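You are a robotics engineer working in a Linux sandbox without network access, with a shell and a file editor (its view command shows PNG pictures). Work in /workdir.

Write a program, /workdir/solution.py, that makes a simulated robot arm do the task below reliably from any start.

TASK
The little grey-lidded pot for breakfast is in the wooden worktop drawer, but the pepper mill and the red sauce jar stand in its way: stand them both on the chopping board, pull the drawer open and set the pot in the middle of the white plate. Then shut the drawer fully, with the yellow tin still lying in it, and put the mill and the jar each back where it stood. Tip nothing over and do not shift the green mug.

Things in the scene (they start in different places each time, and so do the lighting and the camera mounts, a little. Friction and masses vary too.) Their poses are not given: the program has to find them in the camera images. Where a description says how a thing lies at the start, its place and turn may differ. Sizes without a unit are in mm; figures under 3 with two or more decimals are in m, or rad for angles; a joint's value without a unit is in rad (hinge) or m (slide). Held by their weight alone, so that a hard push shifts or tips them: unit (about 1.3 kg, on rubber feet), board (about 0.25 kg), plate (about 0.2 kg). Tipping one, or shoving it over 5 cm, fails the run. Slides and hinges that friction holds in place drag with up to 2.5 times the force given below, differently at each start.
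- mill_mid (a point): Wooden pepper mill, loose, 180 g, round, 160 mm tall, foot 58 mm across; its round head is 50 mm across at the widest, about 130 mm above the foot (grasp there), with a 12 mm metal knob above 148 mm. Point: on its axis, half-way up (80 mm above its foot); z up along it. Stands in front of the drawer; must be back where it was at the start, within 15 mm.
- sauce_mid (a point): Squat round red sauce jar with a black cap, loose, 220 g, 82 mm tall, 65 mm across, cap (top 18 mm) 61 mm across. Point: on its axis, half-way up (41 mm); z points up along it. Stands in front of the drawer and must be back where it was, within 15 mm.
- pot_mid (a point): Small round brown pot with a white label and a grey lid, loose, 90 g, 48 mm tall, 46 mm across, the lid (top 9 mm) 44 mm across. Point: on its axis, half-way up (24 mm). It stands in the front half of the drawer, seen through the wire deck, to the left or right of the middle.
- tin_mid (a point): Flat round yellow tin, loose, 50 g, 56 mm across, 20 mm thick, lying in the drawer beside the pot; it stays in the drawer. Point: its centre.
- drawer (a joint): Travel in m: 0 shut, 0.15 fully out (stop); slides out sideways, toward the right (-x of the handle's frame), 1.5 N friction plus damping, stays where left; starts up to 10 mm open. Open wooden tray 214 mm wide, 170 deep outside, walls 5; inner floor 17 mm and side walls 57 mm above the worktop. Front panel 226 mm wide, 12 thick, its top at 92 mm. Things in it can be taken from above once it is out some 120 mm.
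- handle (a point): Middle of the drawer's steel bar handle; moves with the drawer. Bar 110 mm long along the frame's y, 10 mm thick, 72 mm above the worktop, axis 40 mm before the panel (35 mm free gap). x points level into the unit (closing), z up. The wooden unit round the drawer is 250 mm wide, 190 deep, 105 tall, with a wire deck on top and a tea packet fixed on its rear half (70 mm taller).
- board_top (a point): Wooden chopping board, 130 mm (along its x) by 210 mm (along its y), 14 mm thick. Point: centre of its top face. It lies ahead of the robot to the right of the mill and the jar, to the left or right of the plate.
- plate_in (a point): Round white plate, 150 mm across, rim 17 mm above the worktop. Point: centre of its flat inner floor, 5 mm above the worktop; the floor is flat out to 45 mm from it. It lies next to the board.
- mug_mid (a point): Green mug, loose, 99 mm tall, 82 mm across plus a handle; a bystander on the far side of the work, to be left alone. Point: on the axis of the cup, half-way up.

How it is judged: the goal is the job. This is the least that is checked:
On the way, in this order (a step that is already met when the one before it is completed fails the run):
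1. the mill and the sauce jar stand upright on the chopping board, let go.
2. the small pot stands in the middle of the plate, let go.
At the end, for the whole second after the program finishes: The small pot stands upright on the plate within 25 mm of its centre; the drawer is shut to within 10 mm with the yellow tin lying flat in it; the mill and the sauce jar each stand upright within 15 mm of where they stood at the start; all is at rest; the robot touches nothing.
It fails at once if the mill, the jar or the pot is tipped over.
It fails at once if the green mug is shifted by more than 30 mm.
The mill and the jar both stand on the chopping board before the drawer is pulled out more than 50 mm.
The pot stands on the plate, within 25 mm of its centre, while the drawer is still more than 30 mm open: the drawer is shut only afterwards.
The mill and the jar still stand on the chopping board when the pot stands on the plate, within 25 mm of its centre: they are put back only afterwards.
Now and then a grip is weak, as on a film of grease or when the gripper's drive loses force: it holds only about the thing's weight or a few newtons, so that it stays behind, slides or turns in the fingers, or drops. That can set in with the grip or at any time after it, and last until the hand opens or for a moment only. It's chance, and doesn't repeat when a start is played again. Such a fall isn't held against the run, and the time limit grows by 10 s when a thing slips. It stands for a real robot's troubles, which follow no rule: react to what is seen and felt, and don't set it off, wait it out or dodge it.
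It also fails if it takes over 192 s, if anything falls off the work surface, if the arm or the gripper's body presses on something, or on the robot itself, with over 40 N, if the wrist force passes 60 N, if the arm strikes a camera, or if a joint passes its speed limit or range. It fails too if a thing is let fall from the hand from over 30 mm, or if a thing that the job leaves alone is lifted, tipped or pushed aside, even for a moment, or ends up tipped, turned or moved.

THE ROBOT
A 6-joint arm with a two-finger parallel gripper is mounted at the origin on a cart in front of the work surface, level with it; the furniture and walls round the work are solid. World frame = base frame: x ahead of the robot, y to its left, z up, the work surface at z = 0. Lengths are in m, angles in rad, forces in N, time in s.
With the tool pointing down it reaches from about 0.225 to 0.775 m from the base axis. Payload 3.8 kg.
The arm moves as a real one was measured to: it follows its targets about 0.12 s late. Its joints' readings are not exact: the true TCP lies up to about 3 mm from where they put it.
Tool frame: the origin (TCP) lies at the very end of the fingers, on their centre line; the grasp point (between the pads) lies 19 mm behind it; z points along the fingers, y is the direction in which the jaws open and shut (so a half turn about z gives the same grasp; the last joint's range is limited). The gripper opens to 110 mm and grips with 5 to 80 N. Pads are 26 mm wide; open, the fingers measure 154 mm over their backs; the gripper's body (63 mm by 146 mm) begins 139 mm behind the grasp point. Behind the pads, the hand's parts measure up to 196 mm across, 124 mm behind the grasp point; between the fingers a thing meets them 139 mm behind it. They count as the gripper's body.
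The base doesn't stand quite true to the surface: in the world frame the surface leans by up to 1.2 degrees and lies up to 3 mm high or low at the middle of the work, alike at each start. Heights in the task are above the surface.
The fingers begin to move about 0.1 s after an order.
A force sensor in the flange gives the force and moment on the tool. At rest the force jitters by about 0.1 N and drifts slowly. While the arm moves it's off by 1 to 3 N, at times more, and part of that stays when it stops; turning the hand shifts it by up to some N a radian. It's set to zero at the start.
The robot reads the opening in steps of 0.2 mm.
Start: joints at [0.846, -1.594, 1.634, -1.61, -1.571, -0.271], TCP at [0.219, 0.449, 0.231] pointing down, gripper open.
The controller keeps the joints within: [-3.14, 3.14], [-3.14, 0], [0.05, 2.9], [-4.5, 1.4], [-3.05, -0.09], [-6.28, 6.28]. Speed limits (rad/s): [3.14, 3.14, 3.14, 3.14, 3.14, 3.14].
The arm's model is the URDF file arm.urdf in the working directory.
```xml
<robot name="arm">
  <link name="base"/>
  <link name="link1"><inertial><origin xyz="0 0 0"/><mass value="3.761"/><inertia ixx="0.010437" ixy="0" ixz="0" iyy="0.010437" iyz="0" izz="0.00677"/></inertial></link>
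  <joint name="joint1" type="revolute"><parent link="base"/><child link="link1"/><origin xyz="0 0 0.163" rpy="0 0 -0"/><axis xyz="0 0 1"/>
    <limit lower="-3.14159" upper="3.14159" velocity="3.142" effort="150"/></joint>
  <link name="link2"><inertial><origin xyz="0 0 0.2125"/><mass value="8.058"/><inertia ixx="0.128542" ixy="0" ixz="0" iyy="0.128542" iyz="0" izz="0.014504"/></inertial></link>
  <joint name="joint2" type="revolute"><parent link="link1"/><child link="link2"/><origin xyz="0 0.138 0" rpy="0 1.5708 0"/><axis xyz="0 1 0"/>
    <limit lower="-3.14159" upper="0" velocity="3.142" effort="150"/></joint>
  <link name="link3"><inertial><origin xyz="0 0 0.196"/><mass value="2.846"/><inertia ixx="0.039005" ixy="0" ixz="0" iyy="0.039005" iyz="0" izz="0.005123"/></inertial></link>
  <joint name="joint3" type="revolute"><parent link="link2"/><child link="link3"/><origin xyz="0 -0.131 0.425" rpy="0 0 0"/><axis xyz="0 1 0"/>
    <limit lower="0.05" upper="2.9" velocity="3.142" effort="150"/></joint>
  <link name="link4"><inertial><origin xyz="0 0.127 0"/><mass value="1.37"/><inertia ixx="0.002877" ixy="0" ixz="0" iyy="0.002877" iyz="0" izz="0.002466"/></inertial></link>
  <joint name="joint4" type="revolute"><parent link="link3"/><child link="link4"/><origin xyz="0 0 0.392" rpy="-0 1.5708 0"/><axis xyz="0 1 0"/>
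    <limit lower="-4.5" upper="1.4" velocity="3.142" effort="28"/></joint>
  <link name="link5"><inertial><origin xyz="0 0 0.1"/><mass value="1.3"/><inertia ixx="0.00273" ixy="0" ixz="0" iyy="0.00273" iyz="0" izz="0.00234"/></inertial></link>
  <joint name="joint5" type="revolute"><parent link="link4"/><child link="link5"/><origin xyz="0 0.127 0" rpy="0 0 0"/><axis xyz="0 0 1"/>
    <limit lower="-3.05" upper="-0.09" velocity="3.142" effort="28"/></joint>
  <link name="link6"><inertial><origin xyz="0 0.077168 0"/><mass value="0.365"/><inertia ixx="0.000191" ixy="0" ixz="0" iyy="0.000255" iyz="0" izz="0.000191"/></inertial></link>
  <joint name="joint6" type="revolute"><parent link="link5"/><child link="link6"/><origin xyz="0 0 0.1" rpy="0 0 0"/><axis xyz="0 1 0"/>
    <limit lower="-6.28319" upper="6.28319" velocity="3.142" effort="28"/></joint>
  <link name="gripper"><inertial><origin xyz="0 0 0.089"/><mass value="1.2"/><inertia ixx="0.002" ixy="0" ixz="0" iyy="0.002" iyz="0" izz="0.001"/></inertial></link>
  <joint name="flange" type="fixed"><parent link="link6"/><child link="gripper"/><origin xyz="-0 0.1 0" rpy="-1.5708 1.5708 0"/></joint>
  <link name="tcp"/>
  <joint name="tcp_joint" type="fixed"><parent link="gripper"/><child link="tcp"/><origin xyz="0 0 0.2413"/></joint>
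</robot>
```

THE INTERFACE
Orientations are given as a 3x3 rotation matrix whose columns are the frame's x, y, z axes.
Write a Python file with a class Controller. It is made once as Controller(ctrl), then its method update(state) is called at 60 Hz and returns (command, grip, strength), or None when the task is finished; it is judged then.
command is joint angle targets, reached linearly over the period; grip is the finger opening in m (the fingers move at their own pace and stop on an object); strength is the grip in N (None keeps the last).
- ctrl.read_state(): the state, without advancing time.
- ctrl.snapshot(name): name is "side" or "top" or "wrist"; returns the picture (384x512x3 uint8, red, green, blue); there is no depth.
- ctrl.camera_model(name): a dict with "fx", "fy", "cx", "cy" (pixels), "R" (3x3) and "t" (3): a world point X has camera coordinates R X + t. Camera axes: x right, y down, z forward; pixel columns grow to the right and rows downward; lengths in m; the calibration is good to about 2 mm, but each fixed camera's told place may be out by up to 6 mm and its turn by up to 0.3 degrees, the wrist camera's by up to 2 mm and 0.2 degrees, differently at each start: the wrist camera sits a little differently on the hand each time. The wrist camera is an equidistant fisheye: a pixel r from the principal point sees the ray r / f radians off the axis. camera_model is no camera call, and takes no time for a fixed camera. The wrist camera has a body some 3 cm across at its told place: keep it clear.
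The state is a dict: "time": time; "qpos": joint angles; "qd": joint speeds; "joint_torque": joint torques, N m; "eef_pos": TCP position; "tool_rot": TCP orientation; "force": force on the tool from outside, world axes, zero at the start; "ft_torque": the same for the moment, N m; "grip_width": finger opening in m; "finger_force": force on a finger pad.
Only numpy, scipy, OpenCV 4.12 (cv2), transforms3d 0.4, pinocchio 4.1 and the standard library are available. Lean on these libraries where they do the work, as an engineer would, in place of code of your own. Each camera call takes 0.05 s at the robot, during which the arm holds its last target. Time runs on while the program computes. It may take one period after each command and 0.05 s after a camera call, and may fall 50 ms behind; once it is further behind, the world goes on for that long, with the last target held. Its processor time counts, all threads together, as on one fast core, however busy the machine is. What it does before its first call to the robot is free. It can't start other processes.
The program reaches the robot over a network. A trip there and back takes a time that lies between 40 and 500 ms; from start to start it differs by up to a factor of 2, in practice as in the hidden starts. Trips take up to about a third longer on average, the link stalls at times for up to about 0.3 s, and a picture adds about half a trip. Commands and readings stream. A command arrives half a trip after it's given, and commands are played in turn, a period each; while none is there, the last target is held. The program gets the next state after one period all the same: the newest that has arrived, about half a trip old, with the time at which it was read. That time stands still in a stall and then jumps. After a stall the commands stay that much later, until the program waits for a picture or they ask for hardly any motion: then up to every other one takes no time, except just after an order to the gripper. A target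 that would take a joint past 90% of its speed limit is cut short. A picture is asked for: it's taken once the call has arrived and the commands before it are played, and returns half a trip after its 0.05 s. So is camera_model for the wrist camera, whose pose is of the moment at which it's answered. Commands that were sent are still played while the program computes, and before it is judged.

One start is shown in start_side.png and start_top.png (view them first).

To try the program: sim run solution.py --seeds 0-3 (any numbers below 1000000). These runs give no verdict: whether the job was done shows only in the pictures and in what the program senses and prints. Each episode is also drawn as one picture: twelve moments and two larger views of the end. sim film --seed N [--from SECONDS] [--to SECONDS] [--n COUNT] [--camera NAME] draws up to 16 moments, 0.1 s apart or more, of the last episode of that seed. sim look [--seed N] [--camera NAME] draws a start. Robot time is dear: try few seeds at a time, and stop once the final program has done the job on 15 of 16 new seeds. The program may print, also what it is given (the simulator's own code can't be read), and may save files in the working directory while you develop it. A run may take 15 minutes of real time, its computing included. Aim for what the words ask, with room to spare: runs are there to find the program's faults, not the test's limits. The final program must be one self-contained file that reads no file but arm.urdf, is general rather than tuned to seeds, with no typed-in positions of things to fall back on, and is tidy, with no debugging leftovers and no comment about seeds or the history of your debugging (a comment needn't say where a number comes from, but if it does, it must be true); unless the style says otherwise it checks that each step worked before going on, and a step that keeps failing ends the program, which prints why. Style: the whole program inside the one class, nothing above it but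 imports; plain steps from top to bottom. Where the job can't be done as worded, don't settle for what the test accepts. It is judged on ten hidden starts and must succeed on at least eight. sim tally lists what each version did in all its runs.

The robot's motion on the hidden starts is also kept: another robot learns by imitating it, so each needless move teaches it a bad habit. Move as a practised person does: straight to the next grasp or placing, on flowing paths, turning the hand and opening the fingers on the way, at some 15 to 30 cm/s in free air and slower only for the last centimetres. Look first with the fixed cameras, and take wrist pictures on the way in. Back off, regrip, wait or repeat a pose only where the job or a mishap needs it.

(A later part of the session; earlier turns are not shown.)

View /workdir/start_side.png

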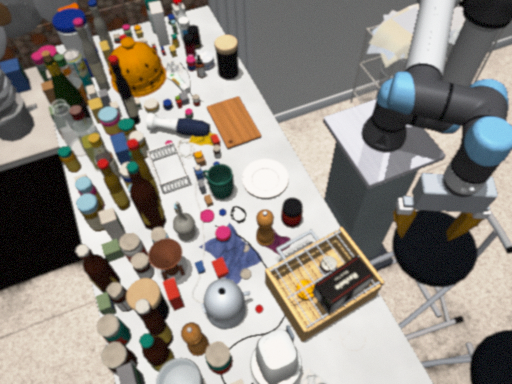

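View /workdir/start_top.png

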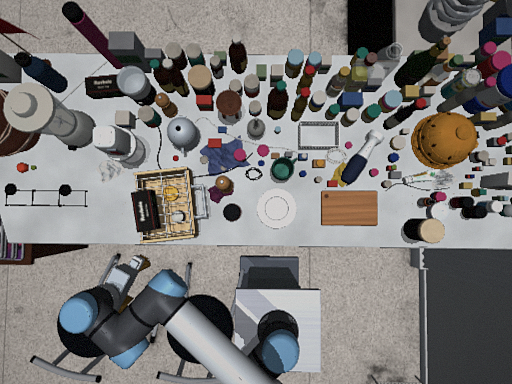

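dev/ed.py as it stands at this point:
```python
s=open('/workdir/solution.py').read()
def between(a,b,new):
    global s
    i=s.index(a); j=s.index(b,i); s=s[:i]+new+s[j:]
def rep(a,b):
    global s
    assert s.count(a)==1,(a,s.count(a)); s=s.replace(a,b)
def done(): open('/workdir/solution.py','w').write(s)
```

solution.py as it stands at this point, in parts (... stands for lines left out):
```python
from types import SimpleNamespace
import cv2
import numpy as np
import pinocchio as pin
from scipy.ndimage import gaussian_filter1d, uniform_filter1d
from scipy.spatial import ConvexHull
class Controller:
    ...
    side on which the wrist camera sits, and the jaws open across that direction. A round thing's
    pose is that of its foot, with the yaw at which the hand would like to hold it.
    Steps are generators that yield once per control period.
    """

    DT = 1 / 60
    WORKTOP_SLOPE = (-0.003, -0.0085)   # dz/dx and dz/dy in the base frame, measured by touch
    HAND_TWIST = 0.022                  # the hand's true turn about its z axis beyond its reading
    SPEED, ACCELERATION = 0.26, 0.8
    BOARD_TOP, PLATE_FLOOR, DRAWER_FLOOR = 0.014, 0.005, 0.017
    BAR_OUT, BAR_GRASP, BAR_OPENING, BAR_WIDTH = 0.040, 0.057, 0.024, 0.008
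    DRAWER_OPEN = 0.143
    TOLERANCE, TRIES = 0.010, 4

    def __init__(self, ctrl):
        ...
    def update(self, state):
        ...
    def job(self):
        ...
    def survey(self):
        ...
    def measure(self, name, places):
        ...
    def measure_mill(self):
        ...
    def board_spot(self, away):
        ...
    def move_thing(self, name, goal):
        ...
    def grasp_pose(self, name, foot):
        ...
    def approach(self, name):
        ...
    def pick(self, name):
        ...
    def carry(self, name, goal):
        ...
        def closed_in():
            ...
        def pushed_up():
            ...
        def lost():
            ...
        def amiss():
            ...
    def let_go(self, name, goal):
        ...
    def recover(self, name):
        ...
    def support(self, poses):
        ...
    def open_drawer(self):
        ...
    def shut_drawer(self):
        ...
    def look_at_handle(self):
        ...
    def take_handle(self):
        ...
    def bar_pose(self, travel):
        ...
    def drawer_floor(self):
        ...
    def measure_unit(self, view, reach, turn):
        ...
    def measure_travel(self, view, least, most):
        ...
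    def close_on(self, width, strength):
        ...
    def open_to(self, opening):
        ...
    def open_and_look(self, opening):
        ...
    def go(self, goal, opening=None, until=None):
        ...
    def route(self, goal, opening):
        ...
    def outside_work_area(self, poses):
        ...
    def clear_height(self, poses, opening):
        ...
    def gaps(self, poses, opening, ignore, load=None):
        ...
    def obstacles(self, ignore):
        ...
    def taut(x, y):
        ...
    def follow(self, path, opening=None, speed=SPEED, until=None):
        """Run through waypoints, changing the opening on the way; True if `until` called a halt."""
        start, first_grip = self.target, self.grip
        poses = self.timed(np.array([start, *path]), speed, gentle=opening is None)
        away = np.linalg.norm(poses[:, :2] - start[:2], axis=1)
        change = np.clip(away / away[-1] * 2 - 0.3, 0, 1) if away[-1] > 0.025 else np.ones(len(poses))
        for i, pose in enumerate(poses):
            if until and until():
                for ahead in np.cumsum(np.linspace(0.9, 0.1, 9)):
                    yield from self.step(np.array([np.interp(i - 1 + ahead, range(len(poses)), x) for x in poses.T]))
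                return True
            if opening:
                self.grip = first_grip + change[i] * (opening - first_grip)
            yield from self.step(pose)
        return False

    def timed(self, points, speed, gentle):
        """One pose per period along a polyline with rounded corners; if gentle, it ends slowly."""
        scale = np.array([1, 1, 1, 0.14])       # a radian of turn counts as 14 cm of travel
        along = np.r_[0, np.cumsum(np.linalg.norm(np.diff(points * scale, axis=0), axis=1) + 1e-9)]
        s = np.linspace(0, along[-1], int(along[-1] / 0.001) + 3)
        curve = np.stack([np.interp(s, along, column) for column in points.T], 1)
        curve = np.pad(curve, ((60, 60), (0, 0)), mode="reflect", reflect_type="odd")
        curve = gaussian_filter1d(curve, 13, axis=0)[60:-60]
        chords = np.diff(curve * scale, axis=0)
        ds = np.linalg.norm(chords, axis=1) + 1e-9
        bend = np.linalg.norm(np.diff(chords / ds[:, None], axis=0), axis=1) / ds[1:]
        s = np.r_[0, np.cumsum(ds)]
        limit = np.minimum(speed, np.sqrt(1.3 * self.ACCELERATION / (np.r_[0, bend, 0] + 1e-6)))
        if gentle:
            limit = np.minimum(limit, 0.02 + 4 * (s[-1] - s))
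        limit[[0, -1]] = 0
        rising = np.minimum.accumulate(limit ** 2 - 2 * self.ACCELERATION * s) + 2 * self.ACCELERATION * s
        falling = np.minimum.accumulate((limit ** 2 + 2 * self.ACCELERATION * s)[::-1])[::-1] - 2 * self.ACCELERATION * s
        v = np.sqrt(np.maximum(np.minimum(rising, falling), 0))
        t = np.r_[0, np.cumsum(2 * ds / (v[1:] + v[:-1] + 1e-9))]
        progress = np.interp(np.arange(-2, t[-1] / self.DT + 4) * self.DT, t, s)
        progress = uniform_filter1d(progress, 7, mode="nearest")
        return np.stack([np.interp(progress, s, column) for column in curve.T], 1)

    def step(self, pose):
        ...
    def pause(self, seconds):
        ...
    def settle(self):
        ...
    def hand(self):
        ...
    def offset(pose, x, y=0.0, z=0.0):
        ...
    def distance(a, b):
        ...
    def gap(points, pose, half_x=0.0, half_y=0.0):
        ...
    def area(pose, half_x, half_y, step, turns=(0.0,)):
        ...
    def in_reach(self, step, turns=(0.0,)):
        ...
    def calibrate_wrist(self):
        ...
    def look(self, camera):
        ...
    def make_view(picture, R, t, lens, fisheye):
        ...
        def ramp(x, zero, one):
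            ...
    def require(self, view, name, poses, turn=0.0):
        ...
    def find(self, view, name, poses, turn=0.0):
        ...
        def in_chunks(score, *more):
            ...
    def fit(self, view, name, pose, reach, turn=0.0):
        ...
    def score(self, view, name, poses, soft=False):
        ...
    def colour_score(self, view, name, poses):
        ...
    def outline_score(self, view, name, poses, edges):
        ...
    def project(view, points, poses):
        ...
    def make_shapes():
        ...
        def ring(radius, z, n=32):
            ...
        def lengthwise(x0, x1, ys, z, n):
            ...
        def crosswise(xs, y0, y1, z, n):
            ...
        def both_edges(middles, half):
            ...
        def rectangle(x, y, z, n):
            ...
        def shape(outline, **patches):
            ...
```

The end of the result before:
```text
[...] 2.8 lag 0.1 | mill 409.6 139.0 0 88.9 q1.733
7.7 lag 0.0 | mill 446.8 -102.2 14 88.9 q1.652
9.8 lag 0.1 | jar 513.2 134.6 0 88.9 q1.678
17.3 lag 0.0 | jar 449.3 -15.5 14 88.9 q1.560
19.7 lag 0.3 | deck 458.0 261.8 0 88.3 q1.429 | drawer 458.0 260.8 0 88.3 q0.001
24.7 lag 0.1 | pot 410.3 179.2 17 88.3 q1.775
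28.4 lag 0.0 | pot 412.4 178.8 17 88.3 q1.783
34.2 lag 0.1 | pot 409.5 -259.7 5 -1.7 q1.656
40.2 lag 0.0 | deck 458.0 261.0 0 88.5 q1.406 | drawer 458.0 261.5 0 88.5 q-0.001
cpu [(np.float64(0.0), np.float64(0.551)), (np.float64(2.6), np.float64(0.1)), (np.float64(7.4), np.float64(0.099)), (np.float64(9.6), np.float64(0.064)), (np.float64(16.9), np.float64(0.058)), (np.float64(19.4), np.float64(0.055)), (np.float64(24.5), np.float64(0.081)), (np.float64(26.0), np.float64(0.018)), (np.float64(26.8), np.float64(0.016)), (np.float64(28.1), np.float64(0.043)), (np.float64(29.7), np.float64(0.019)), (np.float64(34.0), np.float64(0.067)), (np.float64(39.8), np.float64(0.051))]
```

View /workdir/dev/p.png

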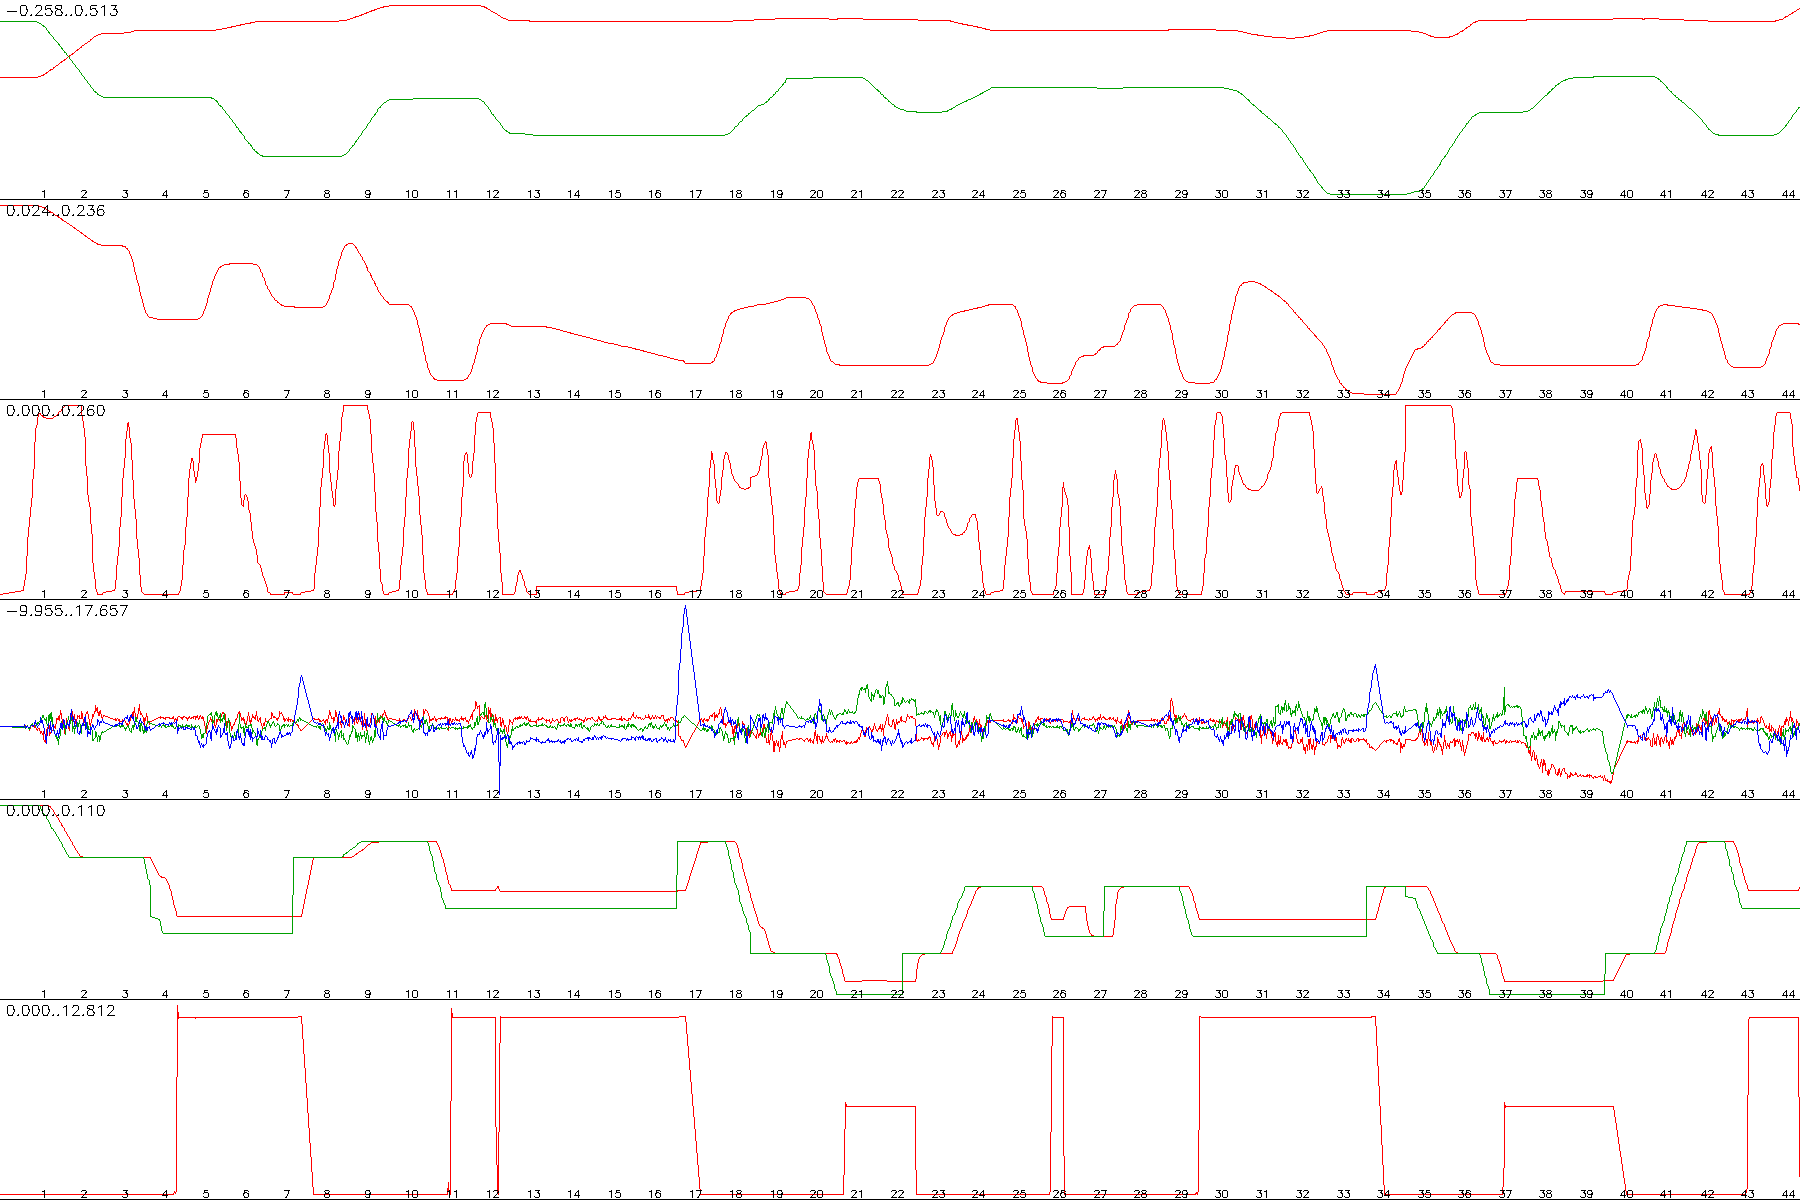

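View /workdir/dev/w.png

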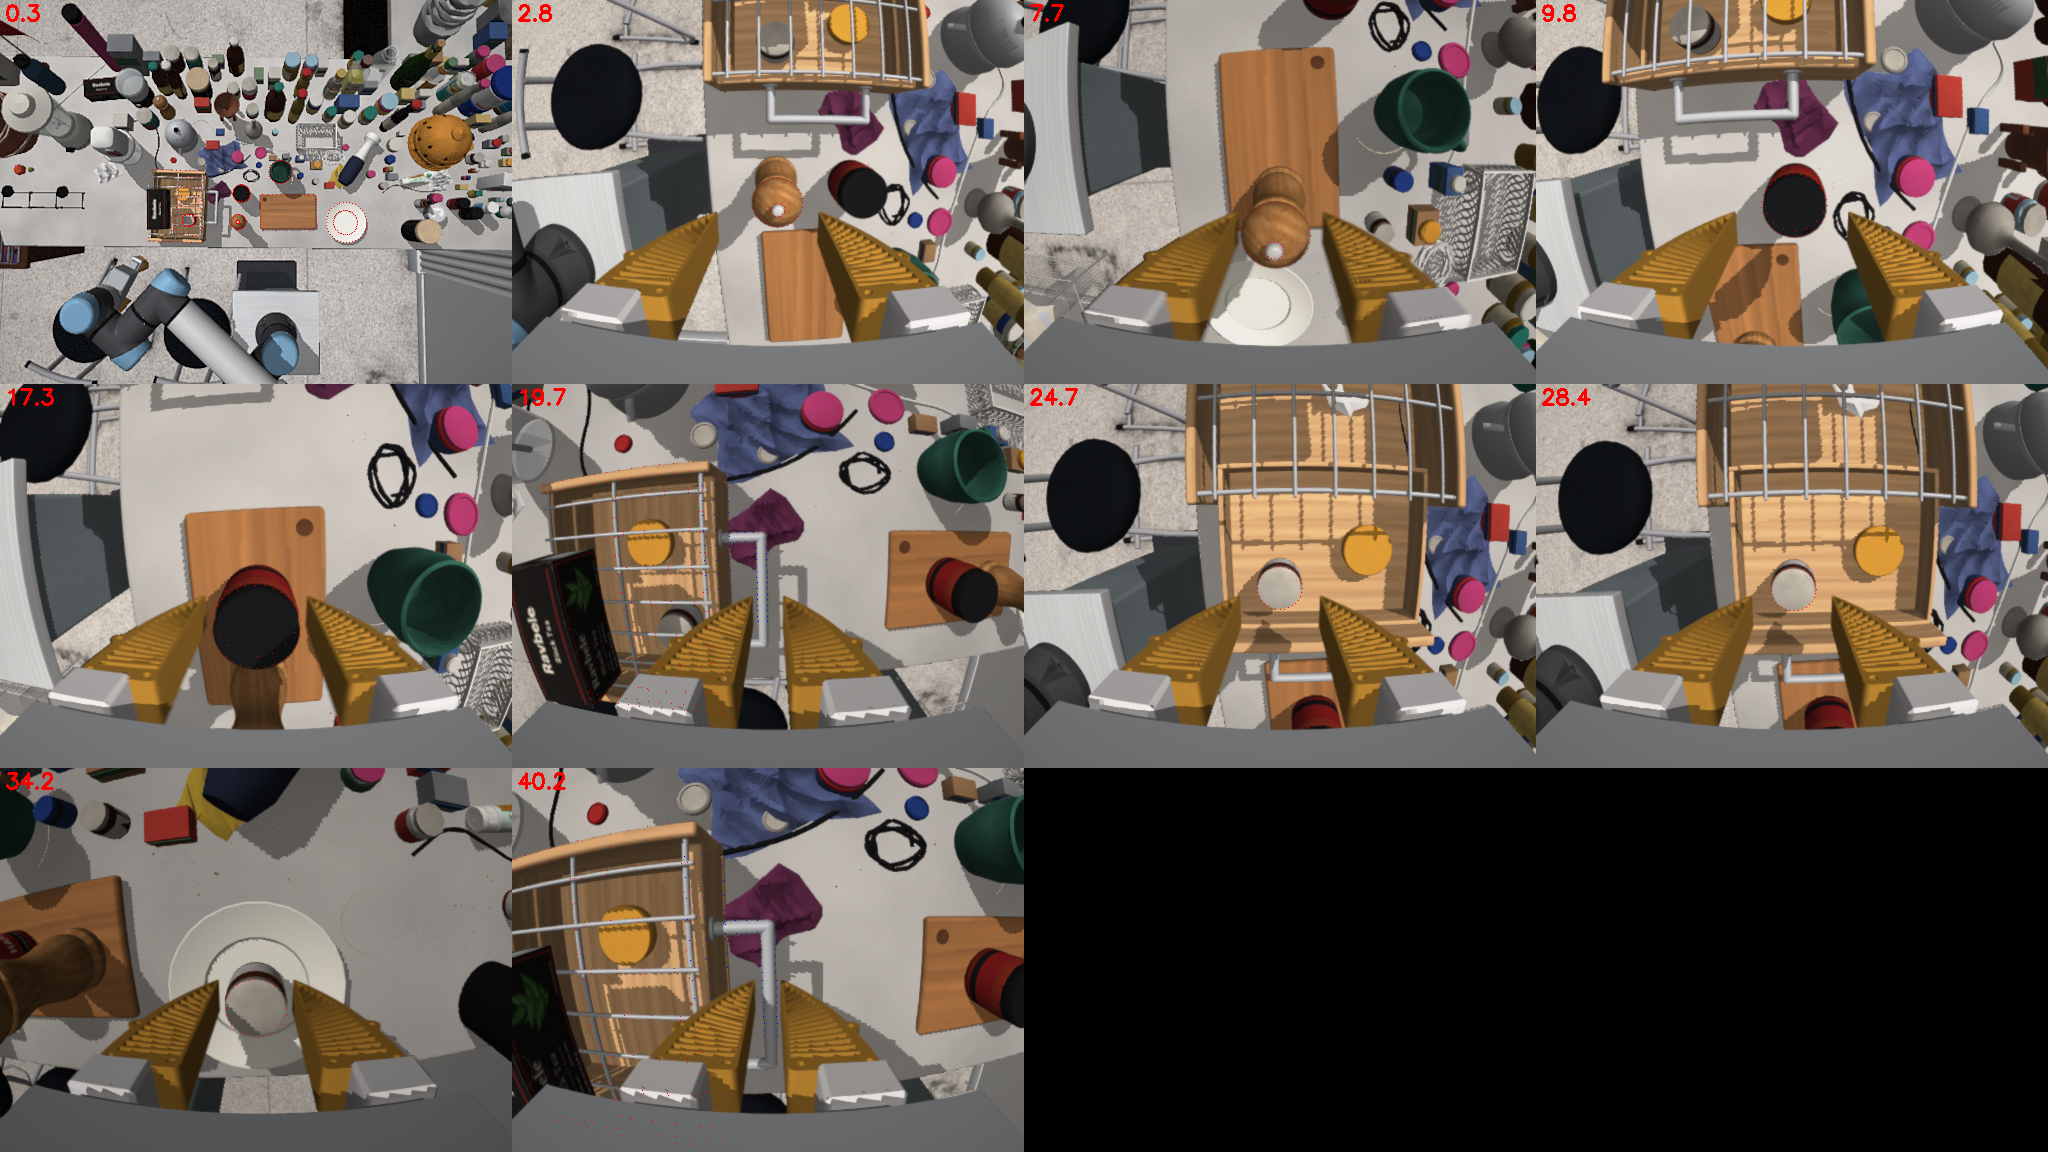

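```bash
cd /workdir/dev; python3 - <<'E'
from ed import *
rep('''                for ahead in np.cumsum(np.linspace(0.9, 0.1, 9)):
                    yield from self.step(np.array([np.interp(i - 1 + ahead, range(len(poses)), x) for x in poses.T]))
                return True
''','''                yield from self.halt(poses, i - 1)
                return True
''')
rep('''    def timed(self''','''    def halt(self, poses, index):
        """Brake along a path, and take back any descent that the arm has not made yet."""
        height = self.hand()[2]
        for ahead in np.cumsum(np.linspace(0.9, 0.1, 9)):
            pose = np.array([np.interp(index + ahead, range(len(poses)), column) for column in poses.T])
            pose[2] = max(pose[2], min(height, self.target[2] + 0.2 * self.DT))
            yield from self.step(pose)

    def timed(self''')
rep("0.02 + 4 * (s[-1] - s)","0.025 + 2.8 * (s[-1] - s)")
rep("HAND_TWIST = 0.022","HAND_TWIST = 0.019")
done()
E
cd ..; cat solution.py; awk 'length>120' solution.py | wc -l
```

```text
from types import SimpleNamespace

import cv2
import numpy as np
import pinocchio as pin
from scipy.ndimage import gaussian_filter1d, uniform_filter1d
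from scipy.spatial import ConvexHull


class Controller:
    """Clears the mill and the jar, fetches the pot from the drawer, and tidies up again.

    A pose is (x, y, z, yaw) in the worktop's frame. The hand always points down; its yaw is the
    side on which the wrist camera sits, and the jaws open across that direction. A round thing's
    pose is that of its foot, with the yaw at which the hand would like to hold it.
    Steps are generators that yield once per control period.
    """

    DT = 1 / 60
    WORKTOP_SLOPE = (-0.003, -0.0085)   # dz/dx and dz/dy in the base frame, measured by touch
    HAND_TWIST = 0.019                  # the hand's true turn about its z axis beyond its reading
    SPEED, ACCELERATION = 0.26, 0.8
    BOARD_TOP, PLATE_FLOOR, DRAWER_FLOOR = 0.014, 0.005, 0.017
    BAR_OUT, BAR_GRASP, BAR_OPENING, BAR_WIDTH = 0.040, 0.057, 0.024, 0.008
    DRAWER_OPEN = 0.143
    TOLERANCE, TRIES = 0.010, 4

    def __init__(self, ctrl):
        cv2.setNumThreads(1)
        self.model = pin.buildModelFromUrdf("arm.urdf")
        self.data = self.model.createData()
        self.tcp = self.model.getFrameId("tcp")
        up = np.array([-self.WORKTOP_SLOPE[0], -self.WORKTOP_SLOPE[1], 1.0])
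        self.worktop = pin.Quaternion.FromTwoVectors(np.array([0.0, 0.0, 1.0]), up).matrix()
        self.shapes = self.make_shapes()
        # grasp: height of the fingertips above the foot; hang: the same once the thing has slid as far
        # as it can without falling out; width: what the jaws read on it; speed: how fast it is carried;
        # match: the least score at which a wrist picture is taken to show it standing upright
        self.things = dict(
            mill=SimpleNamespace(height=0.160, radius=0.029, grasp=0.108, hang=0.146,
                                 width=0.046, opening=0.080, speed=0.22, match=1.3),
            jar=SimpleNamespace(height=0.082, radius=0.033, grasp=0.040, hang=0.080,
                                width=0.0605, opening=0.089, speed=0.25, match=1.3),
            pot=SimpleNamespace(height=0.048, radius=0.023, grasp=0.020, hang=0.048,
                                width=0.044, opening=0.063, speed=0.25, match=1.43))
        self.at = {}            # pose of everything seen so far
        self.travel = 0.005     # how far the drawer is out; it starts up to 10 mm open
        self.held = None

        self.ctrl = ctrl
        self.state = ctrl.read_state()
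        self.q = np.array(self.state["qpos"], float)
        self.target = self.hand()
        self.grip, self.strength = 0.110, 12.0
        self.steps = self.job()

    def update(self, state):
        self.state = state
        try:
            next(self.steps)
        except StopIteration:
            print("Done.")
            return None
        except RuntimeError as why:
            print("Stopped:", why)
            return None
        return self.q.copy(), self.grip, self.strength

    # ---------------------------------------------------------------- the job

    def job(self):
        self.survey()

        yield from self.approach("mill")
        self.measure_mill()
        mill_home = self.at["mill"]
        yield from self.move_thing("mill", self.board_spot(0.060))

        yield from self.approach("jar")
        self.measure("jar", self.area(self.at["jar"], 0.02, 0.02, 0.002))
        jar_home = self.at["jar"]
        yield from self.move_thing("jar", self.board_spot(-0.027))

        yield from self.open_drawer()

        yield from self.approach("pot")
        self.measure("pot", self.drawer_floor())
        plate_middle = np.r_[self.at["plate"][:2], self.PLATE_FLOOR, self.bar_pose(0)[3]]
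        yield from self.move_thing("pot", plate_middle)

        yield from self.shut_drawer()

        yield from self.move_thing("jar", jar_home)
        yield from self.move_thing("mill", mill_home)

        yield from self.follow([self.target + [0, 0, 0.08, 0]])
        yield from self.settle()

    def survey(self):
        """Find everything with the top camera."""
        self.calibrate_wrist()
        view = self.look("top")
        self.require(view, "unit", self.in_reach(0.008, np.pi / 2 + np.arange(-0.3, 0.31, 0.15)), turn=0.13)
        self.require(view, "board", self.in_reach(0.012, np.arange(-0.6, 0.61, 0.2)), turn=0.13)
        self.require(view, "mug", self.in_reach(0.005))
        self.require(view, "plate", self.in_reach(0.004))
        self.require(view, "pot", self.drawer_floor())
        in_front = self.area(self.offset(self.at["unit"], -0.16), 0.10, 0.15, 0.003)
        in_front = in_front[(self.support(in_front) == 0) & (self.gap(in_front, self.at["mug"]) > 0.05)]
        self.require(view, "mill", in_front)
        self.require(view, "jar", in_front)

    def measure(self, name, places):
        self.require(self.look("wrist"), name, places)

    def measure_mill(self):
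        """The first close look also shows how far off the top camera is, for everything it saw."""
        rough = self.at["mill"]
        self.measure("mill", self.area(rough, 0.02, 0.02, 0.002))
        for name in self.at.keys() - {"mill"}:
            self.at[name] = self.at[name] + (self.at["mill"] - rough)

    def board_spot(self, away):
        """A place on the board's long axis, `away` from its centre on the side far from the drawer."""
        side = np.sign(self.distance(self.offset(self.at["board"], 0, 0.1), self.at["unit"])
                       - self.distance(self.at["board"], self.at["unit"]))
        return np.r_[self.offset(self.at["board"], 0, side * away, self.BOARD_TOP)[:3], self.at["unit"][3]]

    # ---------------------------------------------------------------- picking and placing

    def move_thing(self, name, goal):
        """Stand a thing at the goal; pick it up again if it slips away or ends up off the mark."""
        for _ in range(self.TRIES):
            if not (yield from self.pick(name)):
                print(f"The {name} is not in the fingers.")
            elif not (yield from self.carry(name, goal)):
                print(f"The {name} slipped from the fingers.")
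            elif not (yield from self.let_go(name, goal)):
                print(f"The {name} is not where it was set down.")
            else:
                return
            yield from self.recover(name)
            if np.linalg.norm((self.at[name] - goal)[:3]) < self.TOLERANCE:
                return
        raise RuntimeError(f"could not put the {name} in its place in {self.TRIES} tries")

    def grasp_pose(self, name, foot):
        """The hand's pose round a thing standing there, turned aside if the fingers need the room."""
        thing = self.things[name]
        poses = foot + np.array([[0, 0, thing.grasp, turn] for turn in (0, -0.6, 0.6, -1.1, 1.1, -1.57)])
        room = np.full(len(poses), 0.003)
        for gap, height in self.gaps(poses, thing.opening, ignore=name):
            if height > poses[0, 2]:
                room = np.minimum(room, gap)
        if room.max() < -0.005:
            raise RuntimeError(f"there is no room for the fingers round the {name}")
        return poses[np.argmax(room)]

    def approach(self, name):
        """Go to just above a thing, from where the wrist camera has a clear view of it."""
        thing = self.things[name]
        above = self.grasp_pose(name, self.at[name])
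        above[2] = max(self.at[name][2] + thing.height + 0.03, 0.125)
        yield from self.go(above, thing.opening)
        yield from self.pause(0.12)

    def pick(self, name):
        thing = self.things[name]
        yield from self.go(self.grasp_pose(name, self.at[name]), thing.opening)
        return (yield from self.close_on(thing.width, 12.0))

    def carry(self, name, goal):
        """Carry the gripped thing to the goal and set it down; False if it is lost on the way."""
        thing = self.things[name]
        end = self.grasp_pose(name, goal)
        width = self.state["grip_width"]
        load = [self.state["force"][2]]

        def closed_in():
            return width - self.state["grip_width"]

        def pushed_up():
            return self.state["force"][2] - np.median(load)

        def lost():
            if self.state["finger_force"] > 0.5:
                self.at[name] = self.hand()
                return False
            return closed_in() > 0.005

        def amiss():
            load.append(self.state["force"][2])
            return (lost() or abs(closed_in()) > 0.0015 or self.state["finger_force"] < 0.8 * self.strength
                    or (self.distance(self.target, end) < 0.01 and pushed_up() > 6))

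        self.held = name
        halted = yield from self.go(end, until=amiss)
        yield from self.settle()
        if halted and not lost():
            print(f"The {name} may have slid in the fingers; feeling for the ground with it.")
            if self.distance(self.target, end) > 0.02:
                yield from self.go(end + [0, 0, thing.hang - thing.grasp, 0], until=lost)
            else:
                yield from self.follow([np.r_[end[:2], self.target[2], end[3]]], until=lost)
            yield from self.settle()
        while not lost() and self.target[2] > end[2] - 0.002:
            high = self.target[2] > end[2] + 0.003
            if pushed_up() > (4.0 if high else 1.5):
                break
            yield from self.step(self.target - [0, 0, (0.012 if high else 0.004) * self.DT, 0])
        self.held = None
        return not lost()

    def let_go(self, name, goal):
        """Open the fingers and check in the wrist picture that the thing stands between them."""
        self.at[name] = goal
        view = yield from self.open_and_look(self.things[name].opening)
        if not self.find(view, name, self.area(goal, 0.02, 0.02, 0.002)):
            return False
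        if self.distance(self.at[name], goal) < 0.005:      # no more than it may still be rocking
            self.at[name] = goal
        return self.distance(self.at[name], goal) < self.TOLERANCE

    def recover(self, name):
        """Look for a thing that got away, on whatever may carry it now."""
        self.at[name] = np.r_[self.at[name][:2], self.support(self.at[name]), self.at[name][3]]
        if self.state["finger_force"] > 0.5:
            yield from self.open_to(self.things[name].opening)
        yield from self.approach(name)
        yield from self.settle()
        places = self.area(self.at[name], 0.1, 0.1, 0.002)
        places[:, 2] = self.support(places)
        if not self.find(self.look("wrist"), name, places):
            raise RuntimeError(f"the {name} got away and is not standing anywhere near")

    def support(self, poses):
        """Height of what lies under a place: worktop, board, plate or drawer floor."""
        drawer = self.offset(self.at["unit"], 0.095 - self.travel)
        return np.select([self.gap(poses, self.at["board"], 0.065, 0.105) < 0,
                          self.gap(poses, self.at["plate"]) < 0.075,
                          self.gap(poses, drawer, 0.085, 0.107) < 0],
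                         [self.BOARD_TOP, self.PLATE_FLOOR, self.DRAWER_FLOOR], 0.0)

    # ---------------------------------------------------------------- the drawer

    def open_drawer(self):
        """Pull the drawer out; the fingers, still shut on the bar at the end, tell that it came along."""
        view = yield from self.look_at_handle()
        if not (self.measure_unit(view, 0.012, 0.07) and self.measure_travel(view, -0.002, 0.013)):
            raise RuntimeError("cannot see the drawer")
        for _ in range(self.TRIES):
            yield from self.take_handle()
            yield from self.follow([self.bar_pose(self.DRAWER_OPEN)], speed=0.16)
            travel = self.DRAWER_OPEN - max(self.state["grip_width"] - self.BAR_WIDTH, 0) / 2
            self.at["pot"] = self.offset(self.at["pot"], self.travel - travel)
            self.travel = travel
            yield from self.open_to(max(self.BAR_OPENING, self.state["grip_width"] + 0.008))
            if self.travel > self.DRAWER_OPEN - 0.005:
                return
            print("The drawer stayed behind.")
        raise RuntimeError("could not open the drawer")

    def shut_drawer(self):
        """Push the drawer in until it is felt to stop, and check it in the wrist picture."""
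        inward = np.array([np.cos(self.at["unit"][3]), np.sin(self.at["unit"][3]), 0])
        for _ in range(self.TRIES):
            yield from self.take_handle()
            yield from self.follow([self.bar_pose(0.002)], speed=0.16)
            drag = []
            for travel in np.arange(0.002, -0.006, -0.005 * self.DT):
                drag.append(-self.state["force"] @ inward)
                if len(drag) > 12 and np.mean(drag[-3:]) > np.median(drag) + 2:
                    break
                yield from self.step(self.bar_pose(travel))
            self.travel = max(self.state["grip_width"] - self.BAR_WIDTH, 0) / 2
            view = yield from self.open_and_look(max(self.BAR_OPENING, self.state["grip_width"] + 0.008))
            if self.measure_unit(view, 0.006, 0.02) and self.measure_travel(view, -0.003, 0.06) and self.travel < 0.005:
                return
            print("The drawer is not shut yet.")
        raise RuntimeError("could not shut the drawer")

    def look_at_handle(self):
        yield from self.go(self.bar_pose(self.travel) + [0, 0, 0.075, 0], self.BAR_OPENING)
        yield from self.pause(0.12)
        return self.look("wrist")

    def take_handle(self):
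        for _ in range(self.TRIES):
            yield from self.go(self.bar_pose(self.travel), self.BAR_OPENING)
            if (yield from self.close_on(self.BAR_WIDTH, 6.0)):
                return
            print("The handle is not in the fingers.")
            view = yield from self.look_at_handle()
            self.measure_travel(view, max(self.travel - 0.03, -0.002), min(self.travel + 0.03, 0.152))
        raise RuntimeError("could not take hold of the handle")

    def bar_pose(self, travel):
        return self.offset(self.at["unit"], -self.BAR_OUT - travel, 0, self.BAR_GRASP) - [0, 0, 0, np.pi / 2]

    def drawer_floor(self):
        return self.area(self.offset(self.at["unit"], 0.07 - self.travel, 0, self.DRAWER_FLOOR), 0.04, 0.08, 0.002)

    def measure_unit(self, view, reach, turn):
        self.at["unit"], match = self.fit(view, "deck", self.at["unit"], reach, turn)
        return match > 0.8

    def measure_travel(self, view, least, most):
        travels = np.arange(least, most, 0.0005)
        scores = self.score(view, "drawer", np.array([self.offset(self.at["unit"], -travel) for travel in travels]))
        self.travel = travels[np.argmax(scores)]
        return scores.max() > 0.8

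    # ---------------------------------------------------------------- fingers

    def close_on(self, width, strength):
< truncated lines 316-456 >
...p.cumsum(np.linspace(0.9, 0.1, 9)):
            pose = np.array([np.interp(index + ahead, range(len(poses)), column) for column in poses.T])
            pose[2] = max(pose[2], min(height, self.target[2] + 0.2 * self.DT))
            yield from self.step(pose)

    def timed(self, points, speed, gentle):
        """One pose per period along a polyline with rounded corners; if gentle, it ends slowly."""
        scale = np.array([1, 1, 1, 0.14])       # a radian of turn counts as 14 cm of travel
        along = np.r_[0, np.cumsum(np.linalg.norm(np.diff(points * scale, axis=0), axis=1) + 1e-9)]
        s = np.linspace(0, along[-1], int(along[-1] / 0.001) + 3)
        curve = np.stack([np.interp(s, along, column) for column in points.T], 1)
        curve = np.pad(curve, ((60, 60), (0, 0)), mode="reflect", reflect_type="odd")
        curve = gaussian_filter1d(curve, 13, axis=0)[60:-60]
        chords = np.diff(curve * scale, axis=0)
        ds = np.linalg.norm(chords, axis=1) + 1e-9
        bend = np.linalg.norm(np.diff(chords / ds[:, None], axis=0), axis=1) / ds[1:]
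        s = np.r_[0, np.cumsum(ds)]
        limit = np.minimum(speed, np.sqrt(1.3 * self.ACCELERATION / (np.r_[0, bend, 0] + 1e-6)))
        if gentle:
            limit = np.minimum(limit, 0.025 + 2.8 * (s[-1] - s))
        limit[[0, -1]] = 0
        rising = np.minimum.accumulate(limit ** 2 - 2 * self.ACCELERATION * s) + 2 * self.ACCELERATION * s
        falling = np.minimum.accumulate((limit ** 2 + 2 * self.ACCELERATION * s)[::-1])[::-1] - 2 * self.ACCELERATION * s
        v = np.sqrt(np.maximum(np.minimum(rising, falling), 0))
        t = np.r_[0, np.cumsum(2 * ds / (v[1:] + v[:-1] + 1e-9))]
        progress = np.interp(np.arange(-2, t[-1] / self.DT + 4) * self.DT, t, s)
        progress = uniform_filter1d(progress, 7, mode="nearest")
        return np.stack([np.interp(progress, s, column) for column in curve.T], 1)

    def step(self, pose):
        """Aim the hand at a pose for one period."""
        if np.linalg.norm(self.state["force"]) > 45:
            raise RuntimeError("the hand has run into something")
        c, s = np.cos(pose[3]), np.sin(pose[3])
        goal = pin.SE3(self.worktop @ [[-c, -s, 0], [-s, c, 0], [0, 0, -1]], self.worktop @ pose[:3])
        for _ in range(3):
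            jacobian = pin.computeFrameJacobian(self.model, self.data, self.q, self.tcp)
            pin.framesForwardKinematics(self.model, self.data, self.q)
            self.q = self.q + np.linalg.solve(jacobian, pin.log(self.data.oMf[self.tcp].actInv(goal)).vector)
        self.target = pose
        yield

    def pause(self, seconds):
        for _ in range(round(seconds / self.DT)):
            yield

    def settle(self):
        """Wait until the arm has caught up with its target."""
        for _ in range(40):
            if np.linalg.norm((self.hand() - self.target)[:3]) < 0.0006:
                return
            yield

    def hand(self):
        x_axis = self.worktop.T @ self.state["tool_rot"][:, 0]
        return np.r_[self.worktop.T @ self.state["eef_pos"], np.arctan2(-x_axis[1], -x_axis[0])]

    # ---------------------------------------------------------------- plane geometry

    @staticmethod
    def offset(pose, x, y=0.0, z=0.0):
        c, s = np.cos(pose[3]), np.sin(pose[3])
        return pose + [c * x - s * y, s * x + c * y, z, 0]

    @staticmethod
    def distance(a, b):
        return np.linalg.norm(a[:2] - b[:2])

    @staticmethod
    def gap(points, pose, half_x=0.0, half_y=0.0):
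        """Signed distance of points from a rectangle, seen from above."""
        c, s = np.cos(pose[3]), np.sin(pose[3])
        dx, dy = points[..., 0] - pose[0], points[..., 1] - pose[1]
        x, y = np.abs(c * dx + s * dy) - half_x, np.abs(c * dy - s * dx) - half_y
        return np.sqrt(np.maximum(x, 0) ** 2 + np.maximum(y, 0) ** 2) + np.minimum(np.maximum(x, y), 0)

    @staticmethod
    def area(pose, half_x, half_y, step, turns=(0.0,)):
        """A grid of poses round a pose, along its own axes."""
        xs, ys = (np.arange(-round(half / step), round(half / step) + 1) * step for half in (half_x, half_y))
        x, y, turn = (a.ravel() for a in np.meshgrid(xs, ys, turns))
        c, s = np.cos(pose[3]), np.sin(pose[3])
        return pose + np.c_[c * x - s * y, s * x + c * y, 0 * x, turn]

    def in_reach(self, step, turns=(0.0,)):
        poses = self.area(np.zeros(4), 0.775, 0.775, step, turns)
        return poses[(poses[:, 0] > 0.225) & (np.hypot(poses[:, 0], poses[:, 1]) < 0.775)]

    # ---------------------------------------------------------------- vision

    def calibrate_wrist(self):
        """Note how the wrist camera sits on the hand, so that a picture needs no second call."""
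        self.wrist = dict(self.ctrl.camera_model("wrist"))
        state = self.ctrl.read_state()
        self.wrist["t"] = self.wrist["t"] + self.wrist["R"] @ state["eef_pos"]
        self.wrist["R"] = self.wrist["R"] @ state["tool_rot"] @ pin.rpy.rpyToMatrix(0, 0, -self.HAND_TWIST)

    def look(self, camera):
        """Take a picture and turn it into maps of colours and of edge directions."""
        picture = self.ctrl.snapshot(camera)
        self.state = self.ctrl.read_state()
        if camera == "wrist":
            lens = self.wrist
            R = lens["R"] @ self.state["tool_rot"].T
            t = lens["t"] - R @ self.state["eef_pos"]
        else:
            lens = self.ctrl.camera_model(camera)
            R, t = lens["R"], lens["t"]
        return self.make_view(picture, R @ self.worktop, t, lens, camera == "wrist")

    @staticmethod
    def make_view(picture, R, t, lens, fisheye):
        # Take out haze and colour cast: the darkest things nearby are black, the worktop is white.
        small = picture[::4, ::4].astype(np.float32)
        white = np.percentile(small.reshape(-1, 3), 85, axis=0).astype(np.float32)
        haze = cv2.blur(cv2.erode(small.min(2), np.ones((31, 31))), (21, 21))
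        haze = cv2.resize(np.minimum(haze, haze.min() + 0.15 * white.mean()), picture.shape[1::-1])
        r, g, b = ((channel - haze) / (level - haze) for channel, level in zip(cv2.split(picture), white))

        def ramp(x, zero, one):
            return np.clip((x - zero) / (one - zero), 0, 1)
        high, low = np.maximum(np.maximum(r, g), b), np.minimum(np.minimum(r, g), b)
        red, green, bright = (np.abs(x) + 0.08 for x in (r, g, high))
        colours = dict(wood=ramp((r - b) / red, 0.15, 0.3) * ramp((g - b) / red, 0.04, 0.12),
                       black=ramp(high, 0.4, 0.18) * ramp(high - low, 0.12, 0.06),
                       grey=ramp((high - low) / bright, 0.3, 0.15) * ramp(high, 0.12, 0.25),
                       green=ramp((g - r) / green, 0.08, 0.22) * ramp((g - b) / green, -0.03, 0.05))
        colours["not_wood"] = 1 - colours["wood"]

        # Edge direction as a doubled angle, so that faint and strong, rising and falling edges count alike.
        gx, gy = ([cv2.Sobel(x, cv2.CV_32F, *order, scale=0.125) for x in (r, g, b)] for order in ((1, 0), (0, 1)))
        xx, yy, xy = (cv2.GaussianBlur(sum(map(np.multiply, *pair)), (3, 3), 0.6)
                      for pair in ((gx, gx), (gy, gy), (gx, gy)))
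        size = np.sqrt(xx + yy) + 1e-6
        gain = 1 / (size * (0.5 * size + cv2.GaussianBlur(size, (0, 0), 2.5) + 0.02))
        edges = cv2.merge([(xx - yy) * gain, 2 * xy * gain])
        soft = cv2.GaussianBlur(edges, (0, 0), 1.3 if fisheye else 0.8)
        return SimpleNamespace(R=R, t=t, lens=lens, fisheye=fisheye, colours=colours,
                               edges=edges if fisheye else soft, soft_edges=soft)

    def require(self, view, name, poses, turn=0.0):
        if not self.find(view, name, poses, turn):
            raise RuntimeError(f"cannot see the {name}")

    def find(self, view, name, poses, turn=0.0):
        """Fit a thing's shape at the likeliest few of many poses, and note the best if it matches well."""
        def in_chunks(score, *more):
            return np.concatenate([score(view, name, chunk, *more) for chunk in np.array_split(poses, 1 + len(poses) // 4000)])
        scores = in_chunks(self.colour_score)
        if not turn:
            keep = scores >= 0.7 * scores.max()
            poses = poses[keep]
            scores = scores[keep] + in_chunks(self.outline_score, view.soft_edges)
        fits = []
        for _ in range(3):
            guess = poses[np.argmax(scores)]
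            fits.append(self.fit(view, name, guess, 0.014 if turn else 0.004, turn))
            scores[self.gap(poses, guess) < 0.012] = -1
        pose, match = max(fits, key=lambda fit: fit[1])
        if match > (self.things[name].match if view.fisheye else 1.0):
            self.at[name] = pose
            return True
        return False

    def fit(self, view, name, pose, reach, turn=0.0):
        """The best pose near a guess, on ever finer grids, and its score."""
        step = 0.002 if view.fisheye else 0.004
        turns = int(np.ceil(turn / (8 * step)))
        for level in range(4):
            poses = self.area(pose, reach, reach, step, np.arange(-turns, turns + 1) * 8 * step)
            scores = self.score(view, name, poses, soft=level == 0)
            pose, reach, step, turns = poses[np.argmax(scores)], 2 * step, step / 2, min(turns, 2)
        return pose, scores.max()

    def score(self, view, name, poses, soft=False):
        """How well a shape matches in each pose: up to 1 for its colours and about 1 for its outline."""
        return (self.colour_score(view, name, poses)
                + self.outline_score(view, name, poses, view.soft_edges if soft else view.edges))

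    def colour_score(self, view, name, poses):
        patches = self.shapes[name].patches
        return sum(cv2.remap(view.colours[colour], *self.project(view, points, poses), cv2.INTER_LINEAR).mean(1) / len(patches)
                   for colour, points in patches)

    def outline_score(self, view, name, poses, edges):
        points, directions = np.hsplit(self.shapes[name].outline, 2)
        u, v = self.project(view, points, poses)
        du, dv = np.subtract(self.project(view, points + 0.002 * directions, poses), (u, v))
        seen = cv2.remap(edges, u, v, cv2.INTER_LINEAR)
        agreement = seen[..., 0] * (dv * dv - du * du) - seen[..., 1] * 2 * du * dv
        return (agreement / (du * du + dv * dv + 1e-9)).mean(1)

    @staticmethod
    def project(view, points, poses):
        """Pixel columns and rows, [pose, point], of a thing's points in each of its poses."""
        c, s = np.cos(poses[:, 3]), np.sin(poses[:, 3])
        points = np.float32(np.c_[points, np.ones(len(points))].T)
        x, y, z = (np.float32(np.c_[c * r[0] + s * r[1], c * r[1] - s * r[0], 0 * c + r[2], poses[:, :3] @ r + t]) @ points
                   for r, t in zip(view.R, view.t))
        if view.fisheye:
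            off_axis = np.sqrt(x * x + y * y) + 1e-9
            zoom = np.arctan2(off_axis, z) / off_axis
        else:
            zoom = 1 / z
        fx, fy, cx, cy = (float(view.lens[key]) for key in ("fx", "fy", "cx", "cy"))
        return x * zoom * fx + cx, y * zoom * fy + cy

    @staticmethod
    def make_shapes():
        """What each thing shows from above: outline points with their direction, and coloured patches.

        Things have their origin under their middle. The unit's lies under the middle of its front,
        with x pointing into it, and the drawer's coincides with that when it is shut. The deck and the
        drawer are seen from above the handle, where the fingers hide most of their +y half.
        """
        def ring(radius, z, n=32):
            a = np.arange(n) * 2 * np.pi / n
            return np.c_[radius * np.cos(a), radius * np.sin(a), np.full(n, z), -np.sin(a), np.cos(a), np.zeros(n)]

        def lengthwise(x0, x1, ys, z, n):
            return np.array([(x, y, z, 1, 0, 0) for y in ys for x in np.linspace(x0, x1, n)])

        def crosswise(xs, y0, y1, z, n):
            return np.array([(x, y, z, 0, 1, 0) for x in xs for y in np.linspace(y0, y1, n)])

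        def both_edges(middles, half):
            return np.r_[np.subtract(middles, half), np.add(middles, half)]

        def rectangle(x, y, z, n):
            return [lengthwise(-0.9 * x, 0.9 * x, (-y, y), z, n), crosswise((-x, x), -0.9 * y, 0.9 * y, z, n)]

        def shape(outline, **patches):
            return SimpleNamespace(outline=np.vstack(outline),
                                   patches=[(colour, np.vstack(parts)[:, :3]) for colour, parts in patches.items()])

        wires, rods, walls = np.linspace(-0.1, 0.1, 7), (0.0095, 0.0955), (-0.121, 0.121)
        return dict(
            mill=shape([ring(0.025, 0.130), ring(0.006, 0.154, 16)],
                       wood=[ring(0.013, 0.148, 10), ring(0.02, 0.140, 10)], grey=[ring(0.001, 0.155, 4)]),
            jar=shape([ring(0.0305, 0.082), ring(0.0305, 0.064, 16)],
                      black=[ring(0.025, 0.082, 12), ring(0.01, 0.082, 4)]),
            pot=shape([ring(0.022, 0.048)], grey=[ring(0.017, 0.048, 12), ring(0.007, 0.048, 4)]),
            mug=shape([ring(0.041, 0.099)], green=[ring(0.035, 0.099, 12), ring(0.015, 0.099, 4)]),
            plate=shape([ring(0.045, 0.005, 40), ring(0.075, 0.017, 40)],
                        grey=[ring(0.03, 0.005, 6), ring(0.06, 0.012, 10)]),
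            board=shape(rectangle(0.065, 0.105, 0.014, 12),
                        wood=rectangle(0.055, 0.095, 0.014, 4) + rectangle(0.025, 0.05, 0.014, 2),
                        grey=rectangle(0.075, 0.115, 0, 4)),
            unit=shape([lengthwise(0.02, 0.08, wires, 0.1025, 5), crosswise(rods, -0.083, 0.083, 0.1, 12),
                        lengthwise(0.005, 0.185, (-0.125, 0.125), 0.1, 12)],
                       wood=[lengthwise(0.005, 0.185, walls, 0.1, 8), crosswise([0], -0.1, 0.1, 0.092, 6)],
                       grey=[lengthwise(0.02, 0.17, (-0.14, 0.14), 0.1, 4), crosswise([-0.025], -0.1, 0.1, 0.092, 4)],
                       black=[crosswise((0.128, 0.163), -0.06, 0.04, 0.175, 4)]),       # tea packet
            deck=shape([lengthwise(0.02, 0.085, both_edges(wires, 0.0014), 0.1025, 4),
                        crosswise(both_edges(rods, 0.0017), -0.1, 0.1, 0.1, 12),
                        lengthwise(0.005, 0.185, both_edges(walls, 0.0045), 0.1025, 14)],
                       grey=[crosswise(rods, -0.11, -0.01, 0.1, 12)]),
            drawer=shape([crosswise(both_edges(-0.04, 0.005), -0.045, 0.03, 0.072, 14),               # bar
                          lengthwise(-0.033, -0.01, both_edges(-0.0555, 0.0045), 0.072, 4),           # a post
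                          crosswise((0, 0.011), -0.105, -0.01, 0.092, 8),                             # front panel
                          crosswise([0], -0.105, -0.01, 0.01, 8)],
                         wood=[crosswise([0.003], -0.105, -0.01, 0.01, 8)],
                         not_wood=[crosswise([-0.003], -0.105, -0.01, 0.01, 8)]))
4
```

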